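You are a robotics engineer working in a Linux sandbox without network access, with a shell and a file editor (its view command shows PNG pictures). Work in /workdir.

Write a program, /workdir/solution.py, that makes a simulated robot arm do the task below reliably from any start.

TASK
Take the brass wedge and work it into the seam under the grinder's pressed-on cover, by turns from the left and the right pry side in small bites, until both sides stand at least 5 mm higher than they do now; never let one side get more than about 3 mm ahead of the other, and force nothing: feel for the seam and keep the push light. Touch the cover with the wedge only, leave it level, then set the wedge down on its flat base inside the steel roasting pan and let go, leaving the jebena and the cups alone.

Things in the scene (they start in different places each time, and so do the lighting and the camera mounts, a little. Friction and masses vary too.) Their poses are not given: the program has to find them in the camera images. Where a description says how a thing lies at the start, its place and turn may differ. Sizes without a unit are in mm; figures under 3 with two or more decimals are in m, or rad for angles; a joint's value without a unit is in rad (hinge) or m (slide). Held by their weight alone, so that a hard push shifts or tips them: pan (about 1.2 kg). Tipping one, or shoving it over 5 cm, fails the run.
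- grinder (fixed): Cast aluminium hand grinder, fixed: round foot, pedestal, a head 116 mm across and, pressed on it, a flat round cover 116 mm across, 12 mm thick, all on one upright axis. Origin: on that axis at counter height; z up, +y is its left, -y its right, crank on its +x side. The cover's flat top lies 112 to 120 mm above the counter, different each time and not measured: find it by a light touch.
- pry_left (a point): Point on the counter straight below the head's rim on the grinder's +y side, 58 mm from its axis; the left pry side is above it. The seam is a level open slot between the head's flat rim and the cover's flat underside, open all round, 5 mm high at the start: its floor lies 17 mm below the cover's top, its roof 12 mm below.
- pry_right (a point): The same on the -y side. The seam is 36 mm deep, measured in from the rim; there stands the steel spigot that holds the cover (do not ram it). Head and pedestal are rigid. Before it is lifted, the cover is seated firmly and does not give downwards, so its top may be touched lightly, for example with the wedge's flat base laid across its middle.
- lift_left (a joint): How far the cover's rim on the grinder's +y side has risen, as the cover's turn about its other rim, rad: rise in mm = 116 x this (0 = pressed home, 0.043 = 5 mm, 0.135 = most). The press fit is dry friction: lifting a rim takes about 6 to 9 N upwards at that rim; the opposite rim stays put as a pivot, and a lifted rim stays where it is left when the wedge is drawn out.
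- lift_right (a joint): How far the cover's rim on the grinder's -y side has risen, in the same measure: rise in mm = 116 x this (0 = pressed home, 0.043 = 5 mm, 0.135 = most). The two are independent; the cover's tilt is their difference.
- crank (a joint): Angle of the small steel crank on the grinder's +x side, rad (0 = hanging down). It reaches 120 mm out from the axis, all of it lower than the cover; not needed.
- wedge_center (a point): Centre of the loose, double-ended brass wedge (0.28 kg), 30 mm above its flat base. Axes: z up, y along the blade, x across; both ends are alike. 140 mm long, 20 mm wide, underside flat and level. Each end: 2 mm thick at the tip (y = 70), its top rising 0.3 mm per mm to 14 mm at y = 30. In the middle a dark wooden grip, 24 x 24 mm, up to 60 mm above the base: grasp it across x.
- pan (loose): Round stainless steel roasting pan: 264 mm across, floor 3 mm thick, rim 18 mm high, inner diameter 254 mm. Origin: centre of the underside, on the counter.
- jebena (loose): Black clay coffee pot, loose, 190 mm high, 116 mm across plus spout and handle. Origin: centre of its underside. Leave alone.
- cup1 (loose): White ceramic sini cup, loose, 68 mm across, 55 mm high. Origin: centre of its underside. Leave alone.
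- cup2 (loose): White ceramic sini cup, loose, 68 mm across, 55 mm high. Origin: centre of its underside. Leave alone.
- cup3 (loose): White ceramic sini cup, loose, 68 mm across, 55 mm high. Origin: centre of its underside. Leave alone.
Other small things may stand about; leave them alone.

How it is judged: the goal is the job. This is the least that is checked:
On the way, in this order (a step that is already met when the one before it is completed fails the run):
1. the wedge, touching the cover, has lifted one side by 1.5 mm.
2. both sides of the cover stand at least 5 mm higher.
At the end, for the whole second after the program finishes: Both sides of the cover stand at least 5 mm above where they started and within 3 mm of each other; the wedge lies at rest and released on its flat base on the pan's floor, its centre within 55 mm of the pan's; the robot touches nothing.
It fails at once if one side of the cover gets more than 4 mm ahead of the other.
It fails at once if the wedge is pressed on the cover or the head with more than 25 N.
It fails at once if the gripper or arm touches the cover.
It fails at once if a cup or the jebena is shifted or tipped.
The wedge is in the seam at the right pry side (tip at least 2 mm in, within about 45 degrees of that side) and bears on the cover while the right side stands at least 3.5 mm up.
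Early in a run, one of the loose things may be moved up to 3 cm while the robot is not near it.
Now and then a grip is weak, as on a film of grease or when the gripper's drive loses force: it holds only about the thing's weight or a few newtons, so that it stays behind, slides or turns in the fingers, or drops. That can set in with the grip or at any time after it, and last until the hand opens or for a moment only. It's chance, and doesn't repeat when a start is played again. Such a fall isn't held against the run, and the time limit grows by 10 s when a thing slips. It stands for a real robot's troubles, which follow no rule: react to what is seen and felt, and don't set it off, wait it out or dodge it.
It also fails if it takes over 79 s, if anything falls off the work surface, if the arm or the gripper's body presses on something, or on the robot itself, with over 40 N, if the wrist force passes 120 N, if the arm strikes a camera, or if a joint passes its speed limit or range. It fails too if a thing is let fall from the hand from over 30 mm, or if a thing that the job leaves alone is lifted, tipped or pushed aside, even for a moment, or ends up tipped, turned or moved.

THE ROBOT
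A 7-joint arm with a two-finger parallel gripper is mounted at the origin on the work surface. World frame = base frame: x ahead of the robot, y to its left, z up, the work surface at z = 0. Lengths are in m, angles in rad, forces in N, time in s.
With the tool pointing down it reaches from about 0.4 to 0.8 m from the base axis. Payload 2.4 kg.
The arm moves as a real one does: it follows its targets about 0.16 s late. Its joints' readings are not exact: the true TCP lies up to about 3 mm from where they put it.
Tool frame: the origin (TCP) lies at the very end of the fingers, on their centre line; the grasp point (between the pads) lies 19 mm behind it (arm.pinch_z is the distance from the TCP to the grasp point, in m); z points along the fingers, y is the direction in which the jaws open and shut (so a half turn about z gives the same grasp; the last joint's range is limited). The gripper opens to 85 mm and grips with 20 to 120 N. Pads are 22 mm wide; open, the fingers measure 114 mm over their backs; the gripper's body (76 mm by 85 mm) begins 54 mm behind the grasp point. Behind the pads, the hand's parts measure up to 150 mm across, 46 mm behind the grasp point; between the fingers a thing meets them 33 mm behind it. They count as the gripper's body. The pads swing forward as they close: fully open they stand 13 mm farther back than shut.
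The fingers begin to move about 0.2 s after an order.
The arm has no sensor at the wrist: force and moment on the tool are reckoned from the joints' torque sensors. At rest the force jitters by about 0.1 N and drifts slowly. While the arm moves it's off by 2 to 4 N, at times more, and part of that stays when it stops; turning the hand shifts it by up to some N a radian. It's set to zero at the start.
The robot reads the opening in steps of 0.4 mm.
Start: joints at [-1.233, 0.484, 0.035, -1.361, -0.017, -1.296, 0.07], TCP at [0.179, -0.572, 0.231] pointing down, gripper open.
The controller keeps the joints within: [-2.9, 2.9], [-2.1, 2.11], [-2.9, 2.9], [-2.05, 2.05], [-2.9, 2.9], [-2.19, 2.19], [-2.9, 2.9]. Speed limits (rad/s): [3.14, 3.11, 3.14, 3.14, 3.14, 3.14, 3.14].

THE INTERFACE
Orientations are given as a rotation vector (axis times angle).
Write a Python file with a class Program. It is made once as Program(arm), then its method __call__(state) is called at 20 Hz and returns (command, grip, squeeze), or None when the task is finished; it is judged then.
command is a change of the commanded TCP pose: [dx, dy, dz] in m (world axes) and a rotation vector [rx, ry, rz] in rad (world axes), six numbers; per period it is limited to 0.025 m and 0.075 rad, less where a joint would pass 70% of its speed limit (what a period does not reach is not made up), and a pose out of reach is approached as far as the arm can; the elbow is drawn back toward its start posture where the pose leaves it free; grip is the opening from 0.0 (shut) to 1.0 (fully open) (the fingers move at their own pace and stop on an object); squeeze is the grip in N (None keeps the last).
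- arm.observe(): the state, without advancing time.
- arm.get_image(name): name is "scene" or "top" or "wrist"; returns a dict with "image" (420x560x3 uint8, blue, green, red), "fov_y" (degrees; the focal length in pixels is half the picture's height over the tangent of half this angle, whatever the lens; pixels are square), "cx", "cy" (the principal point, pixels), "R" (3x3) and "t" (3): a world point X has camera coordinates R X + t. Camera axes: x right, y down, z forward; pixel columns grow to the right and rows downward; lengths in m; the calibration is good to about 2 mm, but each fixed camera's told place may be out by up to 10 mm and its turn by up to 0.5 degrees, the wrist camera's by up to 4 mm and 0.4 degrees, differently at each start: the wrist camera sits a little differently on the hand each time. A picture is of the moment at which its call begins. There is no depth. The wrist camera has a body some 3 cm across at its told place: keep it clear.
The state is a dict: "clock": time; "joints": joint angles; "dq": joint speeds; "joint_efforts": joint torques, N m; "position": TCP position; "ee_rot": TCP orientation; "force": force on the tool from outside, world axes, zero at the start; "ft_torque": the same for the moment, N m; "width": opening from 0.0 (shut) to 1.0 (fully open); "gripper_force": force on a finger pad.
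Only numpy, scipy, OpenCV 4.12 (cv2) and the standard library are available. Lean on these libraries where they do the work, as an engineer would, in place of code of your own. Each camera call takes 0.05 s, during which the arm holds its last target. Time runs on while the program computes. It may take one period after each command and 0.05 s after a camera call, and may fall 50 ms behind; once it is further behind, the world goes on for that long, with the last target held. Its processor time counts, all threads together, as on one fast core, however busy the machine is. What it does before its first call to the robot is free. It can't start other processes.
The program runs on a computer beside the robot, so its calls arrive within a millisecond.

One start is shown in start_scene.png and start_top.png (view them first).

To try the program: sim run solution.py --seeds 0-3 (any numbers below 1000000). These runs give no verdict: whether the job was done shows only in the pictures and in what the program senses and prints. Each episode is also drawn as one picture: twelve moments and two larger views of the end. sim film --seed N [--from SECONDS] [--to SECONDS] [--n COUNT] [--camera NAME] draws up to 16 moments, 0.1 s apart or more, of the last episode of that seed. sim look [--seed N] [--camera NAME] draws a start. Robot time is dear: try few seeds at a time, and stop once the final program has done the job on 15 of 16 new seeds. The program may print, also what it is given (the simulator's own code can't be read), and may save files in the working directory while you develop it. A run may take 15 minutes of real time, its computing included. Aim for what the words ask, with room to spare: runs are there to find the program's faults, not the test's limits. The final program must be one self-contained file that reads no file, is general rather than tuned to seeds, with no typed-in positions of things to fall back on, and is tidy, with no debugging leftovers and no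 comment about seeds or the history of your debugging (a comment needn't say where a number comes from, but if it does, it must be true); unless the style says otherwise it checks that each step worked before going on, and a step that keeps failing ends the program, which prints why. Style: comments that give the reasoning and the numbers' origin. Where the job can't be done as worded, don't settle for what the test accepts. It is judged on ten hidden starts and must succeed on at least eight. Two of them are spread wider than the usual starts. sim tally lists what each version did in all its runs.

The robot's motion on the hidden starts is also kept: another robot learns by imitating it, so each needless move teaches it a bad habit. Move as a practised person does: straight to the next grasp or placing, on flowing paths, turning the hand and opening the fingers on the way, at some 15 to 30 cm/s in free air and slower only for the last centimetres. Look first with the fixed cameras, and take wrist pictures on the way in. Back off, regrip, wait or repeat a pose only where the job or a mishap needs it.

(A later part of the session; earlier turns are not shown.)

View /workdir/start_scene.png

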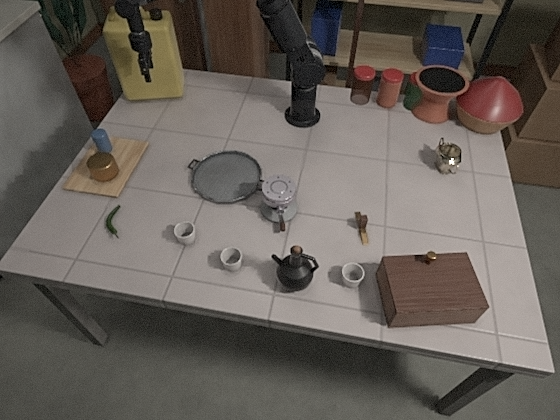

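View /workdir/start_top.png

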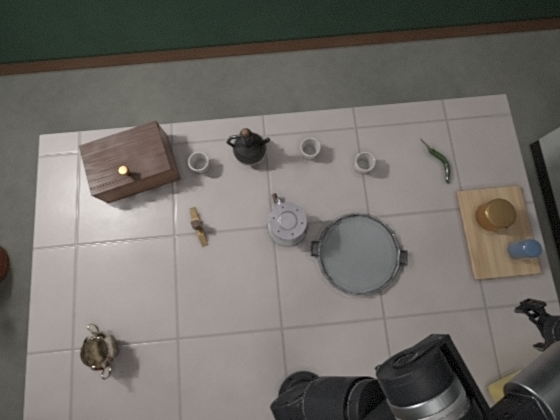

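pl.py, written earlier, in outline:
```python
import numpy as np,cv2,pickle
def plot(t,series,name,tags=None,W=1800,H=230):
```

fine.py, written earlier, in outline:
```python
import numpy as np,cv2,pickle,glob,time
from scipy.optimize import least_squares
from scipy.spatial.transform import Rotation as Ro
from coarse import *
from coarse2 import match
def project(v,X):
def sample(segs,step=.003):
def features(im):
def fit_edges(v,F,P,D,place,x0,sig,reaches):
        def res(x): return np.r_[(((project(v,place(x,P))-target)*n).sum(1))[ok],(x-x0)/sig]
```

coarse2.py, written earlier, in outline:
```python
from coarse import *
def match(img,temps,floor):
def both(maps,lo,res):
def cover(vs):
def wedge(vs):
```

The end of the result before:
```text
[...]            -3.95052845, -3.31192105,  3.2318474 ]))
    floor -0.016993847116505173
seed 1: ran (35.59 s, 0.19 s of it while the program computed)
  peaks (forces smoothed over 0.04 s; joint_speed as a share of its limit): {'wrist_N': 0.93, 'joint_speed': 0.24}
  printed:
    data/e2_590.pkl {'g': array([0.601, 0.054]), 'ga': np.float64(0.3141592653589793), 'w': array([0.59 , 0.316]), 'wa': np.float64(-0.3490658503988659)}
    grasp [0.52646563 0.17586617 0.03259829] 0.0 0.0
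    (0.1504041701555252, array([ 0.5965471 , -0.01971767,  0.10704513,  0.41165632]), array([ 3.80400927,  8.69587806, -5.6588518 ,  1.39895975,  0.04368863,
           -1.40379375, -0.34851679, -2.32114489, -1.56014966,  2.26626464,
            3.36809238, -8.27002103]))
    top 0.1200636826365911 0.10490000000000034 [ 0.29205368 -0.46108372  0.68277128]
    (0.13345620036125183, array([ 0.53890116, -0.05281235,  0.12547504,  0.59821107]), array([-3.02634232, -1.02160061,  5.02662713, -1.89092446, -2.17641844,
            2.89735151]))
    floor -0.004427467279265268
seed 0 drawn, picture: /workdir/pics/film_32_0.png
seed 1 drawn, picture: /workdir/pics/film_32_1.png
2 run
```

```bash
cd /workdir; python3 - <<'E'
from pl import *
from scipy.spatial.transform import Rotation as Ro
d=pickle.load(open('data/e2_534.pkl','rb'));L=[l for l in d['log'] if l['clock']>5];G=lambda k:np.array([l[k] for l in L]);I=d['info']
R=Ro.from_euler('z',I['ga']).as_matrix();P=(G('position')-np.r_[I['g'],I['zt']-.017])@R*1e3;C=(G('cmd')-np.r_[I['g'],I['zt']-.017])@R*1e3
rot=Ro.from_rotvec(G('ee_rot')).as_matrix()[:,:,2]@R
plot(G('clock'),[('F',G('force')@R),('M',G('ft_torque')@R),('depth',np.clip(np.c_[128-abs(P[:,1]),128-abs(C[:,1])],-10,30)),('z',np.clip(np.c_[P[:,2],C[:,2]],-2,3)),('err mm',np.clip(P-C,-4,4)),('tilt',rot[:,:2]*1e3),('w',np.c_[G('width')*85,G('gripper_force')])],'p.png',[l['tag'] for l in L])
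print(len(d['pics']));sheet([c['image'] for c in d['pics']],'m.png')
E
```

View /workdir/p.png

View /workdir/m.png

```text
16
```

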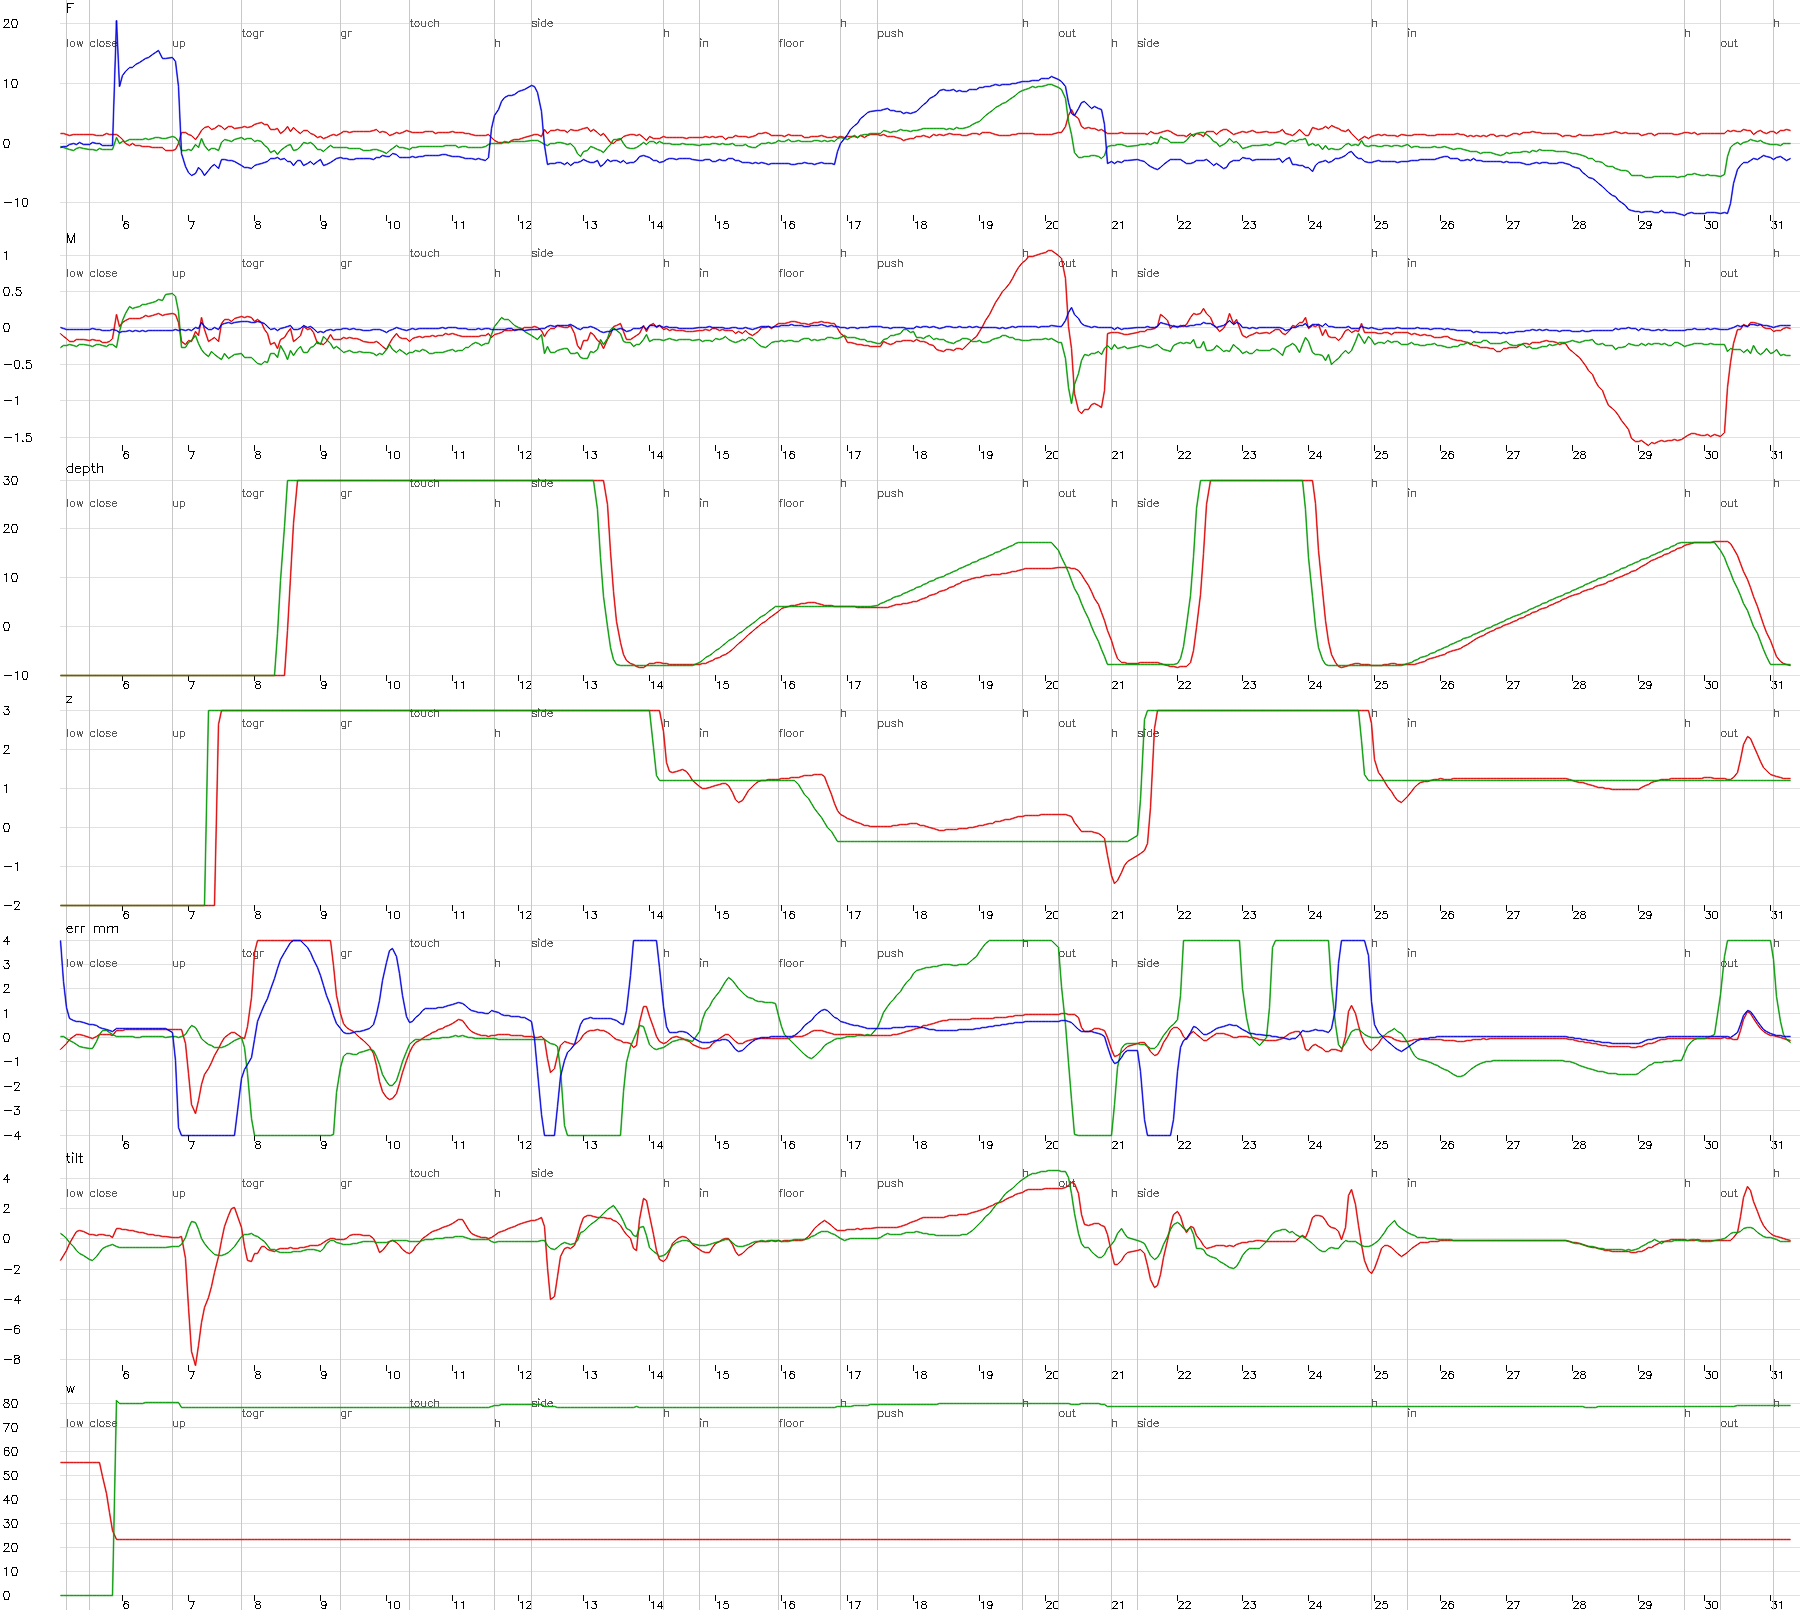

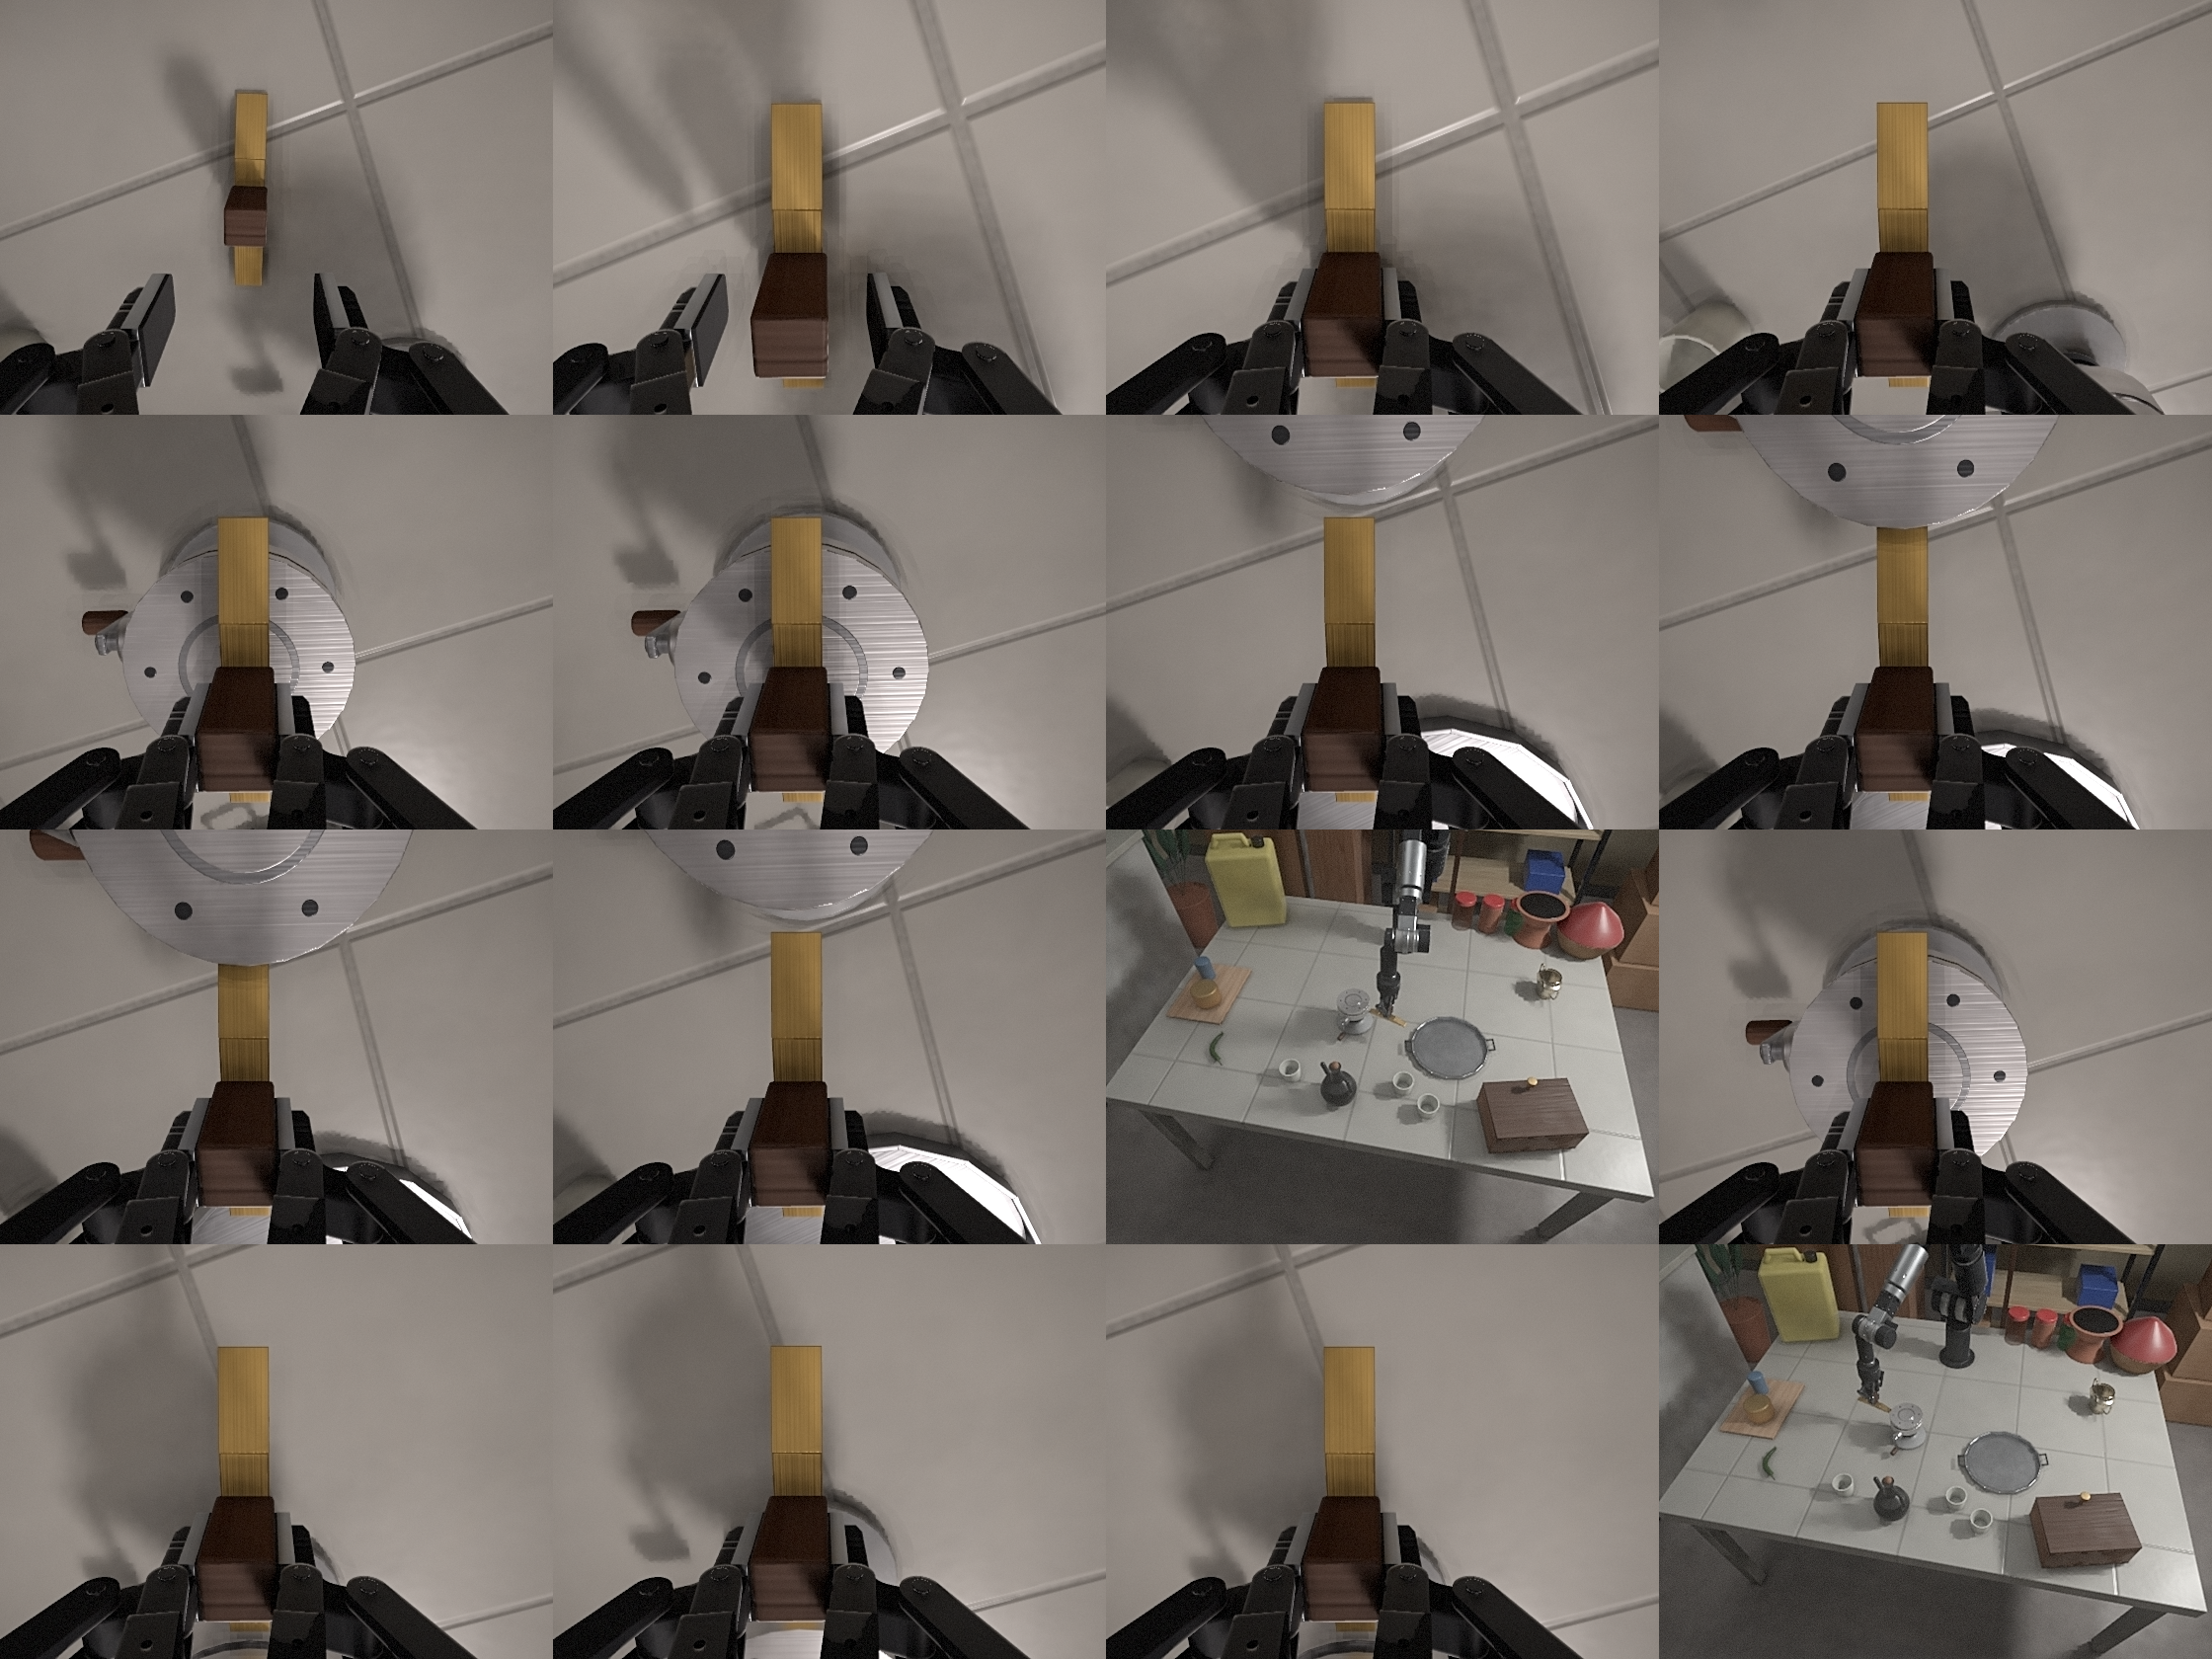

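```bash
cd /workdir; cat > vis.py <<'E'
import cv2
import numpy as np
from scipy.optimize import least_squares
from scipy.spatial.transform import Rotation
cv2.setNumThreads(1)
MM=1e-3
SCREW_R=44*MM
FLIP = Rotation.from_rotvec([np.pi, 0, 0])
def turn(yaw, pitch=0., roll=0.):
    return Rotation.from_euler("ZYX", [yaw, pitch, roll]).as_matrix()
class View:
    def __init__(self, shot):
        self.image = shot["image"]
        f = self.image.shape[0] / 2 / np.tan(np.radians(shot["fov_y"]) / 2)
        self.K = np.array([[f, 0, shot["cx"]], [0, f, shot["cy"]], [0, 0, 1]])
        self.R, self.t = np.array(shot["R"]), np.array(shot["t"])
    def project(self, points):
        p = (points @ self.R.T + self.t) @ self.K.T
        return p[..., :2] / p[..., 2:]
    def plan(self, z, lo, hi, cell):
        cells = np.array([[cell, 0, lo[0]], [0, cell, lo[1]], [0, 0, z], [0, 0, 1]])
        size = tuple(int(round((b - a) / cell)) + 1 for a, b in zip(lo, hi))
        return cv2.warpPerspective(self.image, self.K @ np.c_[self.R, self.t] @ cells, size, flags=cv2.WARP_INVERSE_MAP | cv2.INTER_LINEAR, borderMode=cv2.BORDER_CONSTANT)
def outline(*segments,n=7):
    a, b = np.moveaxis(np.array(segments) * MM, 1, 0)
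    u = np.linspace(0.15, 0.85, n)[None, :, None]
    along = (b - a) / np.linalg.norm(b - a, axis=1, keepdims=True)
    return (a[:, None] + u * (b - a)[:, None]).reshape(-1, 3), np.repeat(along, n, axis=0)
def colour_step(s):
    b, g, r = np.moveaxis(s[:, 2:] - s[:, :-2], 2, 0)
    level = s.mean(axis=(1, 2))[:, None] + 15
    return np.sqrt((0.13 * (r + g + b)) ** 2 + (1.5 * (g - b)) ** 2 + (1.5 * (r - g)) ** 2) / level
def fit_edges(view, edges, place, guess, sigma, reaches, strength=colour_step):
    points, along = edges
    image = cv2.GaussianBlur(view.image, (0, 0), 0.8).astype(np.float32)
    x = guess = np.array(guess, float)
    rows = np.arange(len(points))
    for reach in reaches:
        uv = view.project(place(x, points))
        t = view.project(place(x, points + MM * along)) - uv
        normal = np.c_[-t[:, 1], t[:, 0]] / np.linalg.norm(t, axis=1, keepdims=True)
        k = np.arange(-reach - 2, reach + 3)
        q = (uv[:, None] + k[:, None] * normal[:, None]).astype(np.float32)
        step = strength(cv2.remap(image, q, None, cv2.INTER_LINEAR, borderMode=cv2.BORDER_REPLICATE))
        i = (step * np.exp(-0.5 * (k[1:-1] / reach) ** 2))[:, 1:-1].argmax(1) + 1
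        a, b, c = step[rows, i - 1], step[rows, i], step[rows, i + 1]
        offset = k[i + 1] + np.clip(0.5 * (c - a) / np.maximum(2 * b - a - c, 1e-6), -1, 1)
        found, target = b > 0.07, uv + offset[:, None] * normal
        def miss(x):
            return ((view.project(place(x, points)) - target) * normal).sum(1)
        x = least_squares(lambda x: np.r_[miss(x)[found], (x - guess) / sigma], x, x_scale=sigma, loss="cauchy", f_scale=max(reach / 4, 0.8), max_nfev=5).x
    return x, found & (abs(miss(x)) < 1.5), miss(x)
def screw_pixels(view, predicted):
    out={}
    cell=.0004
    n=15
    rr=np.hypot(*np.mgrid[-n:n+1,-n:n+1])*cell
    for k,p in enumerate(predicted):
        c=p[:2].copy()
        for it in range(3):
            g=cv2.cvtColor(view.plan(p[2],c-n*cell,c+n*cell,cell),cv2.COLOR_BGR2GRAY).astype(np.float32)
            ring=g[(rr>.0038)&(rr<.0052)];bg=np.median(ring);dk=np.percentile(g[rr<.004],10)
            if bg-dk<8: break
            w=np.clip((bg-g)/(bg-dk)-.35,0,.4)*(rr<(.0058 if it==0 else .0042));M=cv2.moments(w.astype(np.float32))
            c+=cell*(np.array([M['m10'],M['m01']])/M['m00']-n)
        else:
            area=M['m00']/.4*cell**2*1e6
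            if ring.min()>dk+.3*(bg-dk) : out[k]=(view.project(np.r_[c,p[2]]),np.sqrt(area/np.pi),dk/bg)
    return out
E
cat > t1.py <<'E'
from vis import *
import pickle,glob,time
from pl import sheet
from fine import show
np.set_printoptions(suppress=True,linewidth=200,precision=2)
d=pickle.load(open('data/e2_534.pkl','rb'));I=d['info']
def hand(c):
    v=View(c);st=c['st'];R=(Rotation.from_rotvec(st['ee_rot'])*FLIP).as_matrix()
    v.t=v.t+v.R@st['position'];v.R=v.R@R;return v
GRIP=[((12,-10,14),(12,10,14)),((11.5,-10,60),(11.5,10,60)),((-11.5,-10,60),(-11.5,10,60))]
SIDES=[((38,s*10,11.6),(14,s*10,14)) for s in(-1,1)]+[((70,s*10,2),(30,s*10,14)) for s in(-1,1)]
TIPS=[((70,-10,2),(70,10,2)),((-70,-8,2),(-70,8,2))]
E=outline(*GRIP,*SIDES,*TIPS)
place=lambda x,P:(P-[0,0,.035])@turn(x[4],x[3]).T+x[:3]+[0,0,.035]
o=[]
for c in d['pics'][2:]:
    if c['fov_y']<55.5: continue
    v=hand(c);t=time.time()
    x,ok,r=fit_edges(v,E,place,[0,0,-.017,0,0],np.array([.003,.003,.003,.02,.02]),(14,6,3));t=time.time()-t
    x0=globals().get('x0',x)
    _,_,r0=fit_edges(v,E,place,x0,np.full(5,1e-7),(4,))
    print(c['tag'],x*1e3,ok.mean().round(2),np.median(r0.reshape(-1,7),1),round(t,3))
    o.append(show(v,place(x,E[0]),ok,(180,80,300,410),3))
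sheet(o,'m.png',6)
for c in d['pics'][4:]:
    if c['fov_y']<55.5: continue
    v=View(c);g=np.array([.4886,-.1047]);ga=-.284
    def pts(x,k):
        an=ga+k*np.pi/3;return np.c_[x[:2]+SCREW_R*np.c_[np.cos(an),np.sin(an)],np.full(len(k),x[2])]
    S=screw_pixels(v,pts(np.r_[g,.118],np.arange(6)))
    s=''
    for pair in((0,3),(1,2),(4,5)):
        if all(k in S for k in pair):
            uv=np.array([S[k][0] for k in pair]);r=least_squares(lambda x:(v.project(pts(x,np.array(pair)))-uv).ravel(),np.r_[g,.118])
            s+=f' {pair} {r.x*1e3} {np.abs(r.fun).max():.2f}'
    print(c['tag'],c['st']['position']*1e3,{k:(round(float(a[1]),2),round(float(a[2]),2)) for k,a in S.items()},s)
E
python3 t1.py
```

View /workdir/m.png

```text
close [ -0.38  -0.64 -17.95   0.99   3.15] 0.78 [ 2.03  0.65 -1.86  0.01 -0.08 -0.12  0.05 -0.22 -0.02] 0.021
up [  0.05  -0.52 -18.28   8.39   3.39] 0.84 [ 1.91  2.62 -2.05 -0.08 -0.48 -0.31 -0.28 -0.71 -0.09] 0.016
gr [ -0.61  -0.75 -17.31  -6.87   5.5 ] 0.86 [ 2.    2.8  -1.89 -0.01 -0.24 -0.31 -0.08 -0.13  0.11] 0.018
h [ -0.07  -0.61 -18.38   8.68   4.63] 0.87 [ 2.04  2.61 -1.88  0.04 -0.06 -0.23 -0.08 -0.28 -0.03] 0.019
h [ -0.35  -0.69 -17.12  -6.59   4.05] 0.81 [ 1.83  2.54 -2.03  0.05 -0.39 -0.11 -0.23 -0.7   0.01] 0.017
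h [ -4.66  -0.51 -23.28   2.05   4.58] 0.59 [ 1.68  2.93 -1.85  0.07 -0.61 -0.1  -0.29  1.02 -0.99] 0.018
h [ -1.29  -0.63 -18.18 -11.71   3.94] 0.71 [ 1.53  3.33 -1.84  0.19 -0.43  0.04 -0.43  0.81 -0.89] 0.017
h [ -0.27  -0.68 -17.38  -3.58   4.29] 0.83 [ 2.05  2.76 -2.01  0.06 -0.37 -0.17 -0.17 -0.69  0.01] 0.019
side [ -0.16  -0.56 -18.34   7.18   3.64] 0.79 [ 2.01  2.49 -1.94  0.01 -0.23 -0.29  0.01 -0.28 -0.01] 0.017
h [ -1.83  -0.42 -21.23 -53.18   0.61] 0.86 [ 2.04  2.43 -2.12 -0.06 -0.11 -0.22 -0.03 -0.74 -0.21] 0.016
h [ -0.28  -0.7  -17.33 -15.23   3.28] 0.84 [ 1.39  2.81 -2.13 -0.01 -0.27 -0.18 -0.1  -1.64 -1.68] 0.019
h [ -1.5   -0.47 -19.99 -44.16   0.23] 0.83 [ 2.06  2.24  0.1  -0.03 -0.17 -0.22 -0.03 -0.76 -0.13] 0.015
gr [ 482.71 -107.51  150.28] {0: (2.86, 0.27), 3: (2.87, 0.3), 4: (2.95, 0.23), 5: (2.84, 0.28)}  (0, 3) [ 488.49 -104.57  117.77] 0.03 (4, 5) [ 488.49 -104.49  117.45] 0.03
h [ 489.56 -104.64  134.2 ] {0: (2.87, 0.27), 3: (2.81, 0.3), 4: (2.96, 0.27), 5: (2.84, 0.25)}  (0, 3) [ 488.41 -104.64  117.54] 0.13 (4, 5) [ 488.42 -104.53  117.26] 0.08
h [530.9   24.83 118.4 ] {1: (2.99, 0.29)} 
h [527.64  13.54 117.2 ] {1: (3.0, 0.28), 2: (2.82, 0.3)}  (1, 2) [ 489.05 -104.93  117.7 ] 0.04
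h [526.02   5.72 117.51] {1: (2.99, 0.27), 2: (2.8, 0.31)}  (1, 2) [ 488.97 -104.93  117.77] 0.02
h [530.72  24.58 116.32] {1: (3.0, 0.29)} 
side [ 489.34 -104.85  146.97] {0: (2.87, 0.27), 3: (2.8, 0.29), 4: (2.93, 0.26), 5: (2.85, 0.24)}  (0, 3) [ 488.43 -104.71  117.63] 0.08 (4, 5) [ 488.44 -104.57  117.25] 0.09
h [ 447.74 -233.79  117.83] {} 
h [ 455.57 -209.91  118.43] {} 
h [ 447.74 -233.98  118.44] {}
```

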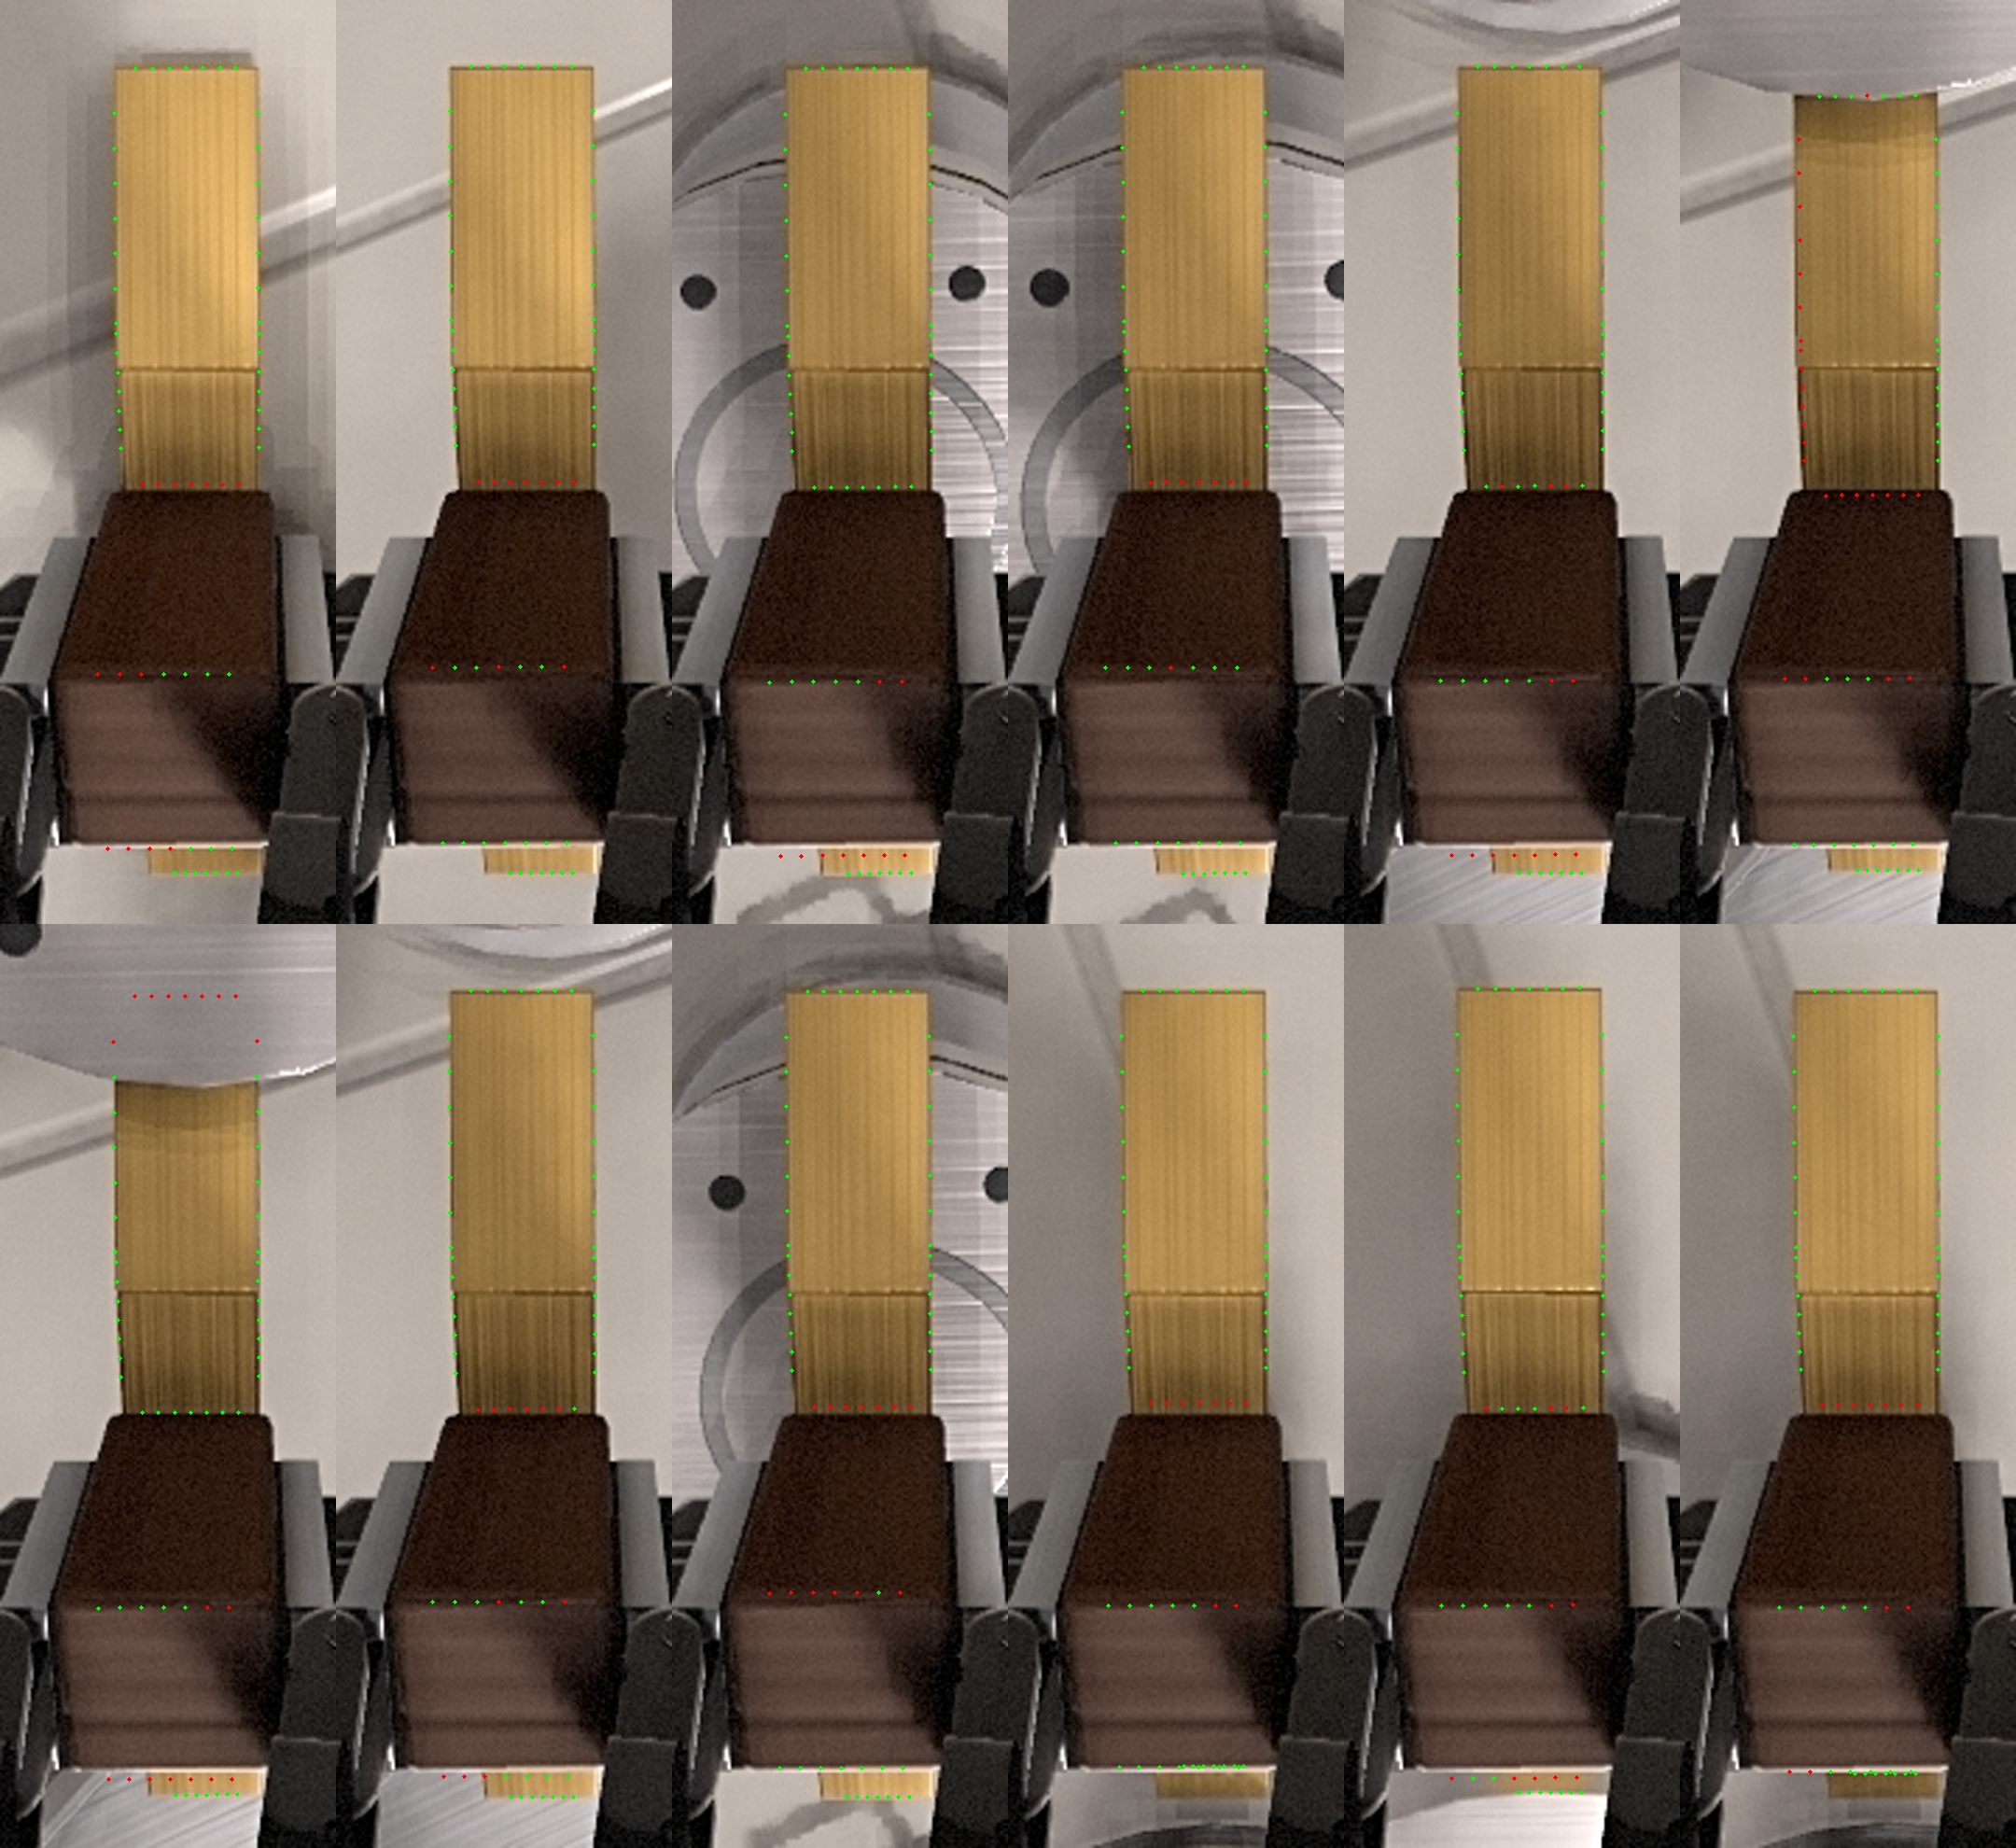

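```bash
cd /workdir; cat > t2.py <<'E'
from coarse2 import *
from fine import project
from pl import sheet
o=[];acc=[]
for f in sorted(glob.glob('data/s*.pkl')):
    d=pickle.load(open(f,'rb'));vs=[View(d[c]) for c in('top','scene')]
    c=cover(vs)[2];ga=(c[0][2]+c[1][2])/2
    red=[]
    for v in vs:
        b,g,r=cv2.split(cv2.GaussianBlur(v.image.astype(np.float32),(0,0),1));x=(r-g)/(r+g+20);red.append(x-np.median(x))
    Y,Z=np.meshgrid(np.arange(-.06,.06,.003),np.arange(0,.12,.003));out=[]
    for k in range(6):
        a=ga+k*np.pi/3;S=[]
        for v,q,cc in zip(vs,red,c):
            P=np.c_[cc[1]+.107*np.array([np.cos(a),np.sin(a)])+Y.reshape(-1,1)*[-np.sin(a),np.cos(a)],Z.ravel()]
            uv=project(v,P).astype(np.float32);S.append(cv2.remap(q,uv[None],None,1)[0])
        S=np.min(S,0);i=S.argmax();out.append((S[i],Y.ravel()[i],Z.ravel()[i]))
    # jebena
    res=.005;lo=(.35,-.6);hi=(1,.6);x,y=grid(.085,res);r=np.hypot(x,y);M=[]
    for v in vs:
        im=v.plan(.06,lo,hi,res).max(2).astype(np.float32);im=np.clip(1-im/np.median(im),.2,.6)
        M.append(match(im,[(r<.058)*1.],.02))
    j=both(M,lo,res);J=(j[2][0][1]+j[2][1][1])/2;g=(c[0][1]+c[1][1])/2;rel=np.array([[np.cos(ga),np.sin(ga)],[-np.sin(ga),np.cos(ga)]])@(J-g)
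    print(f[5:8],np.round([x[0] for x in out],2),np.round(out[0][1:],3),'jeb %.2f/%.2f'%j[:2],J.round(3),rel.round(3))
    if f[6:8] in('20','05','14','22'):
        for v in vs:
            u=project(v,np.r_[J,.08][None])[0].astype(int);o.append(cv2.resize(cv2.convertScaleAbs(v.image[u[1]-55:u[1]+55,u[0]-55:u[0]+55],alpha=1.5),None,fx=4,fy=4,interpolation=cv2.INTER_CUBIC))
sheet(o,'m.png')
E
python3 t2.py
```

View /workdir/m.png

```text
s00 [ 0.03 -0.01 -0.01 -0.01 -0.   -0.01] [0.012 0.036] jeb 0.83/0.48 [ 0.802 -0.082] [0.296 0.122]
s01 [ 0.03 -0.   -0.    0.   -0.    0.  ] [0.003 0.042] jeb 0.82/0.56 [0.865 0.105] [ 0.267 -0.033]
s02 [0.06 0.   0.   0.   0.   0.  ] [-0.021  0.024] jeb 0.79/0.48 [ 0.795 -0.075] [ 0.239 -0.   ]
s03 [ 0.05 -0.   -0.    0.    0.    0.  ] [0.018 0.018] jeb 0.77/0.50 [ 0.728 -0.19 ] [ 0.153 -0.258]
s04 [ 0.05 -0.    0.    0.    0.    0.  ] [0.033 0.042] jeb 0.75/0.49 [ 0.762 -0.227] [ 0.29  -0.075]
s05 [ 0.05 -0.   -0.   -0.   -0.   -0.  ] [-0.039  0.027] jeb 0.78/0.51 [ 0.785 -0.105] [ 0.19  -0.115]
s06 [ 0.03 -0.01 -0.01 -0.    0.01  0.01] [0.021 0.036] jeb 0.79/0.41 [ 0.785 -0.207] [ 0.282 -0.04 ]
s07 [ 0.06 -0.   -0.   -0.   -0.   -0.  ] [0.03  0.042] jeb 0.77/0.46 [ 0.798 -0.24 ] [ 0.25  -0.135]
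s08 [0.05 0.   0.   0.   0.   0.  ] [-0.033  0.042] jeb 0.76/0.53 [ 0.76  -0.197] [ 0.209 -0.237]
s09 [ 0.06 -0.01 -0.01 -0.   -0.   -0.  ] [-0.042  0.03 ] jeb 0.81/0.45 [ 0.82  -0.092] [ 0.201 -0.076]
s10 [ 0.03 -0.01 -0.01 -0.01 -0.   -0.  ] [-0.003  0.036] jeb 0.78/0.46 [0.785 0.233] [0.255 0.383]
s11 [ 0.05  0.   -0.   -0.   -0.    0.  ] [0.036 0.036] jeb 0.77/0.50 [0.75  0.218] [0.12  0.312]
s12 [ 0.05 -0.   -0.   -0.   -0.   -0.  ] [0.03  0.036] jeb 0.79/0.44 [0.795 0.122] [0.214 0.097]
s13 [ 0.04 -0.   -0.   -0.   -0.   -0.  ] [0.027 0.039] jeb 0.82/0.48 [ 0.818 -0.225] [ 0.241 -0.252]
s14 [ 0.03  0.   -0.   -0.   -0.   -0.  ] [-0.003  0.042] jeb 0.78/0.48 [0.8   0.075] [0.194 0.059]
s15 [ 0.03  0.   -0.    0.    0.    0.  ] [0.    0.027] jeb 0.81/0.46 [ 0.795 -0.227] [ 0.252 -0.212]
s16 [ 0.07 -0.   -0.   -0.    0.    0.  ] [-0.036  0.027] jeb 0.78/0.50 [ 0.742 -0.222] [ 0.255 -0.088]
s17 [0.04 0.   0.   0.   0.   0.  ] [0.021 0.021] jeb 0.78/0.37 [0.745 0.107] [0.139 0.155]
s18 [0.04 0.   0.   0.   0.   0.  ] [-0.009  0.027] jeb 0.79/0.46 [0.742 0.132] [0.249 0.226]
s19 [ 0.04 -0.01 -0.02 -0.01 -0.01 -0.02] [-0.021  0.03 ] jeb 0.79/0.46 [0.738 0.093] [0.185 0.198]
s20 [ 0.05 -0.   -0.   -0.   -0.   -0.  ] [0.018 0.024] jeb 0.75/0.44 [0.702 0.21 ] [0.094 0.126]
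s21 [ 0.04 -0.   -0.   -0.    0.    0.  ] [0.03  0.042] jeb 0.77/0.55 [ 0.79  -0.107] [ 0.309 -0.136]
s22 [ 0.02 -0.   -0.   -0.   -0.    0.  ] [-0.033  0.054] jeb 0.75/0.42 [ 0.718 -0.197] [ 0.165 -0.185]
s23 [ 0.04 -0.   -0.   -0.   -0.   -0.  ] [0.015 0.039] jeb 0.74/0.42 [0.79  0.258] [0.137 0.224]
```

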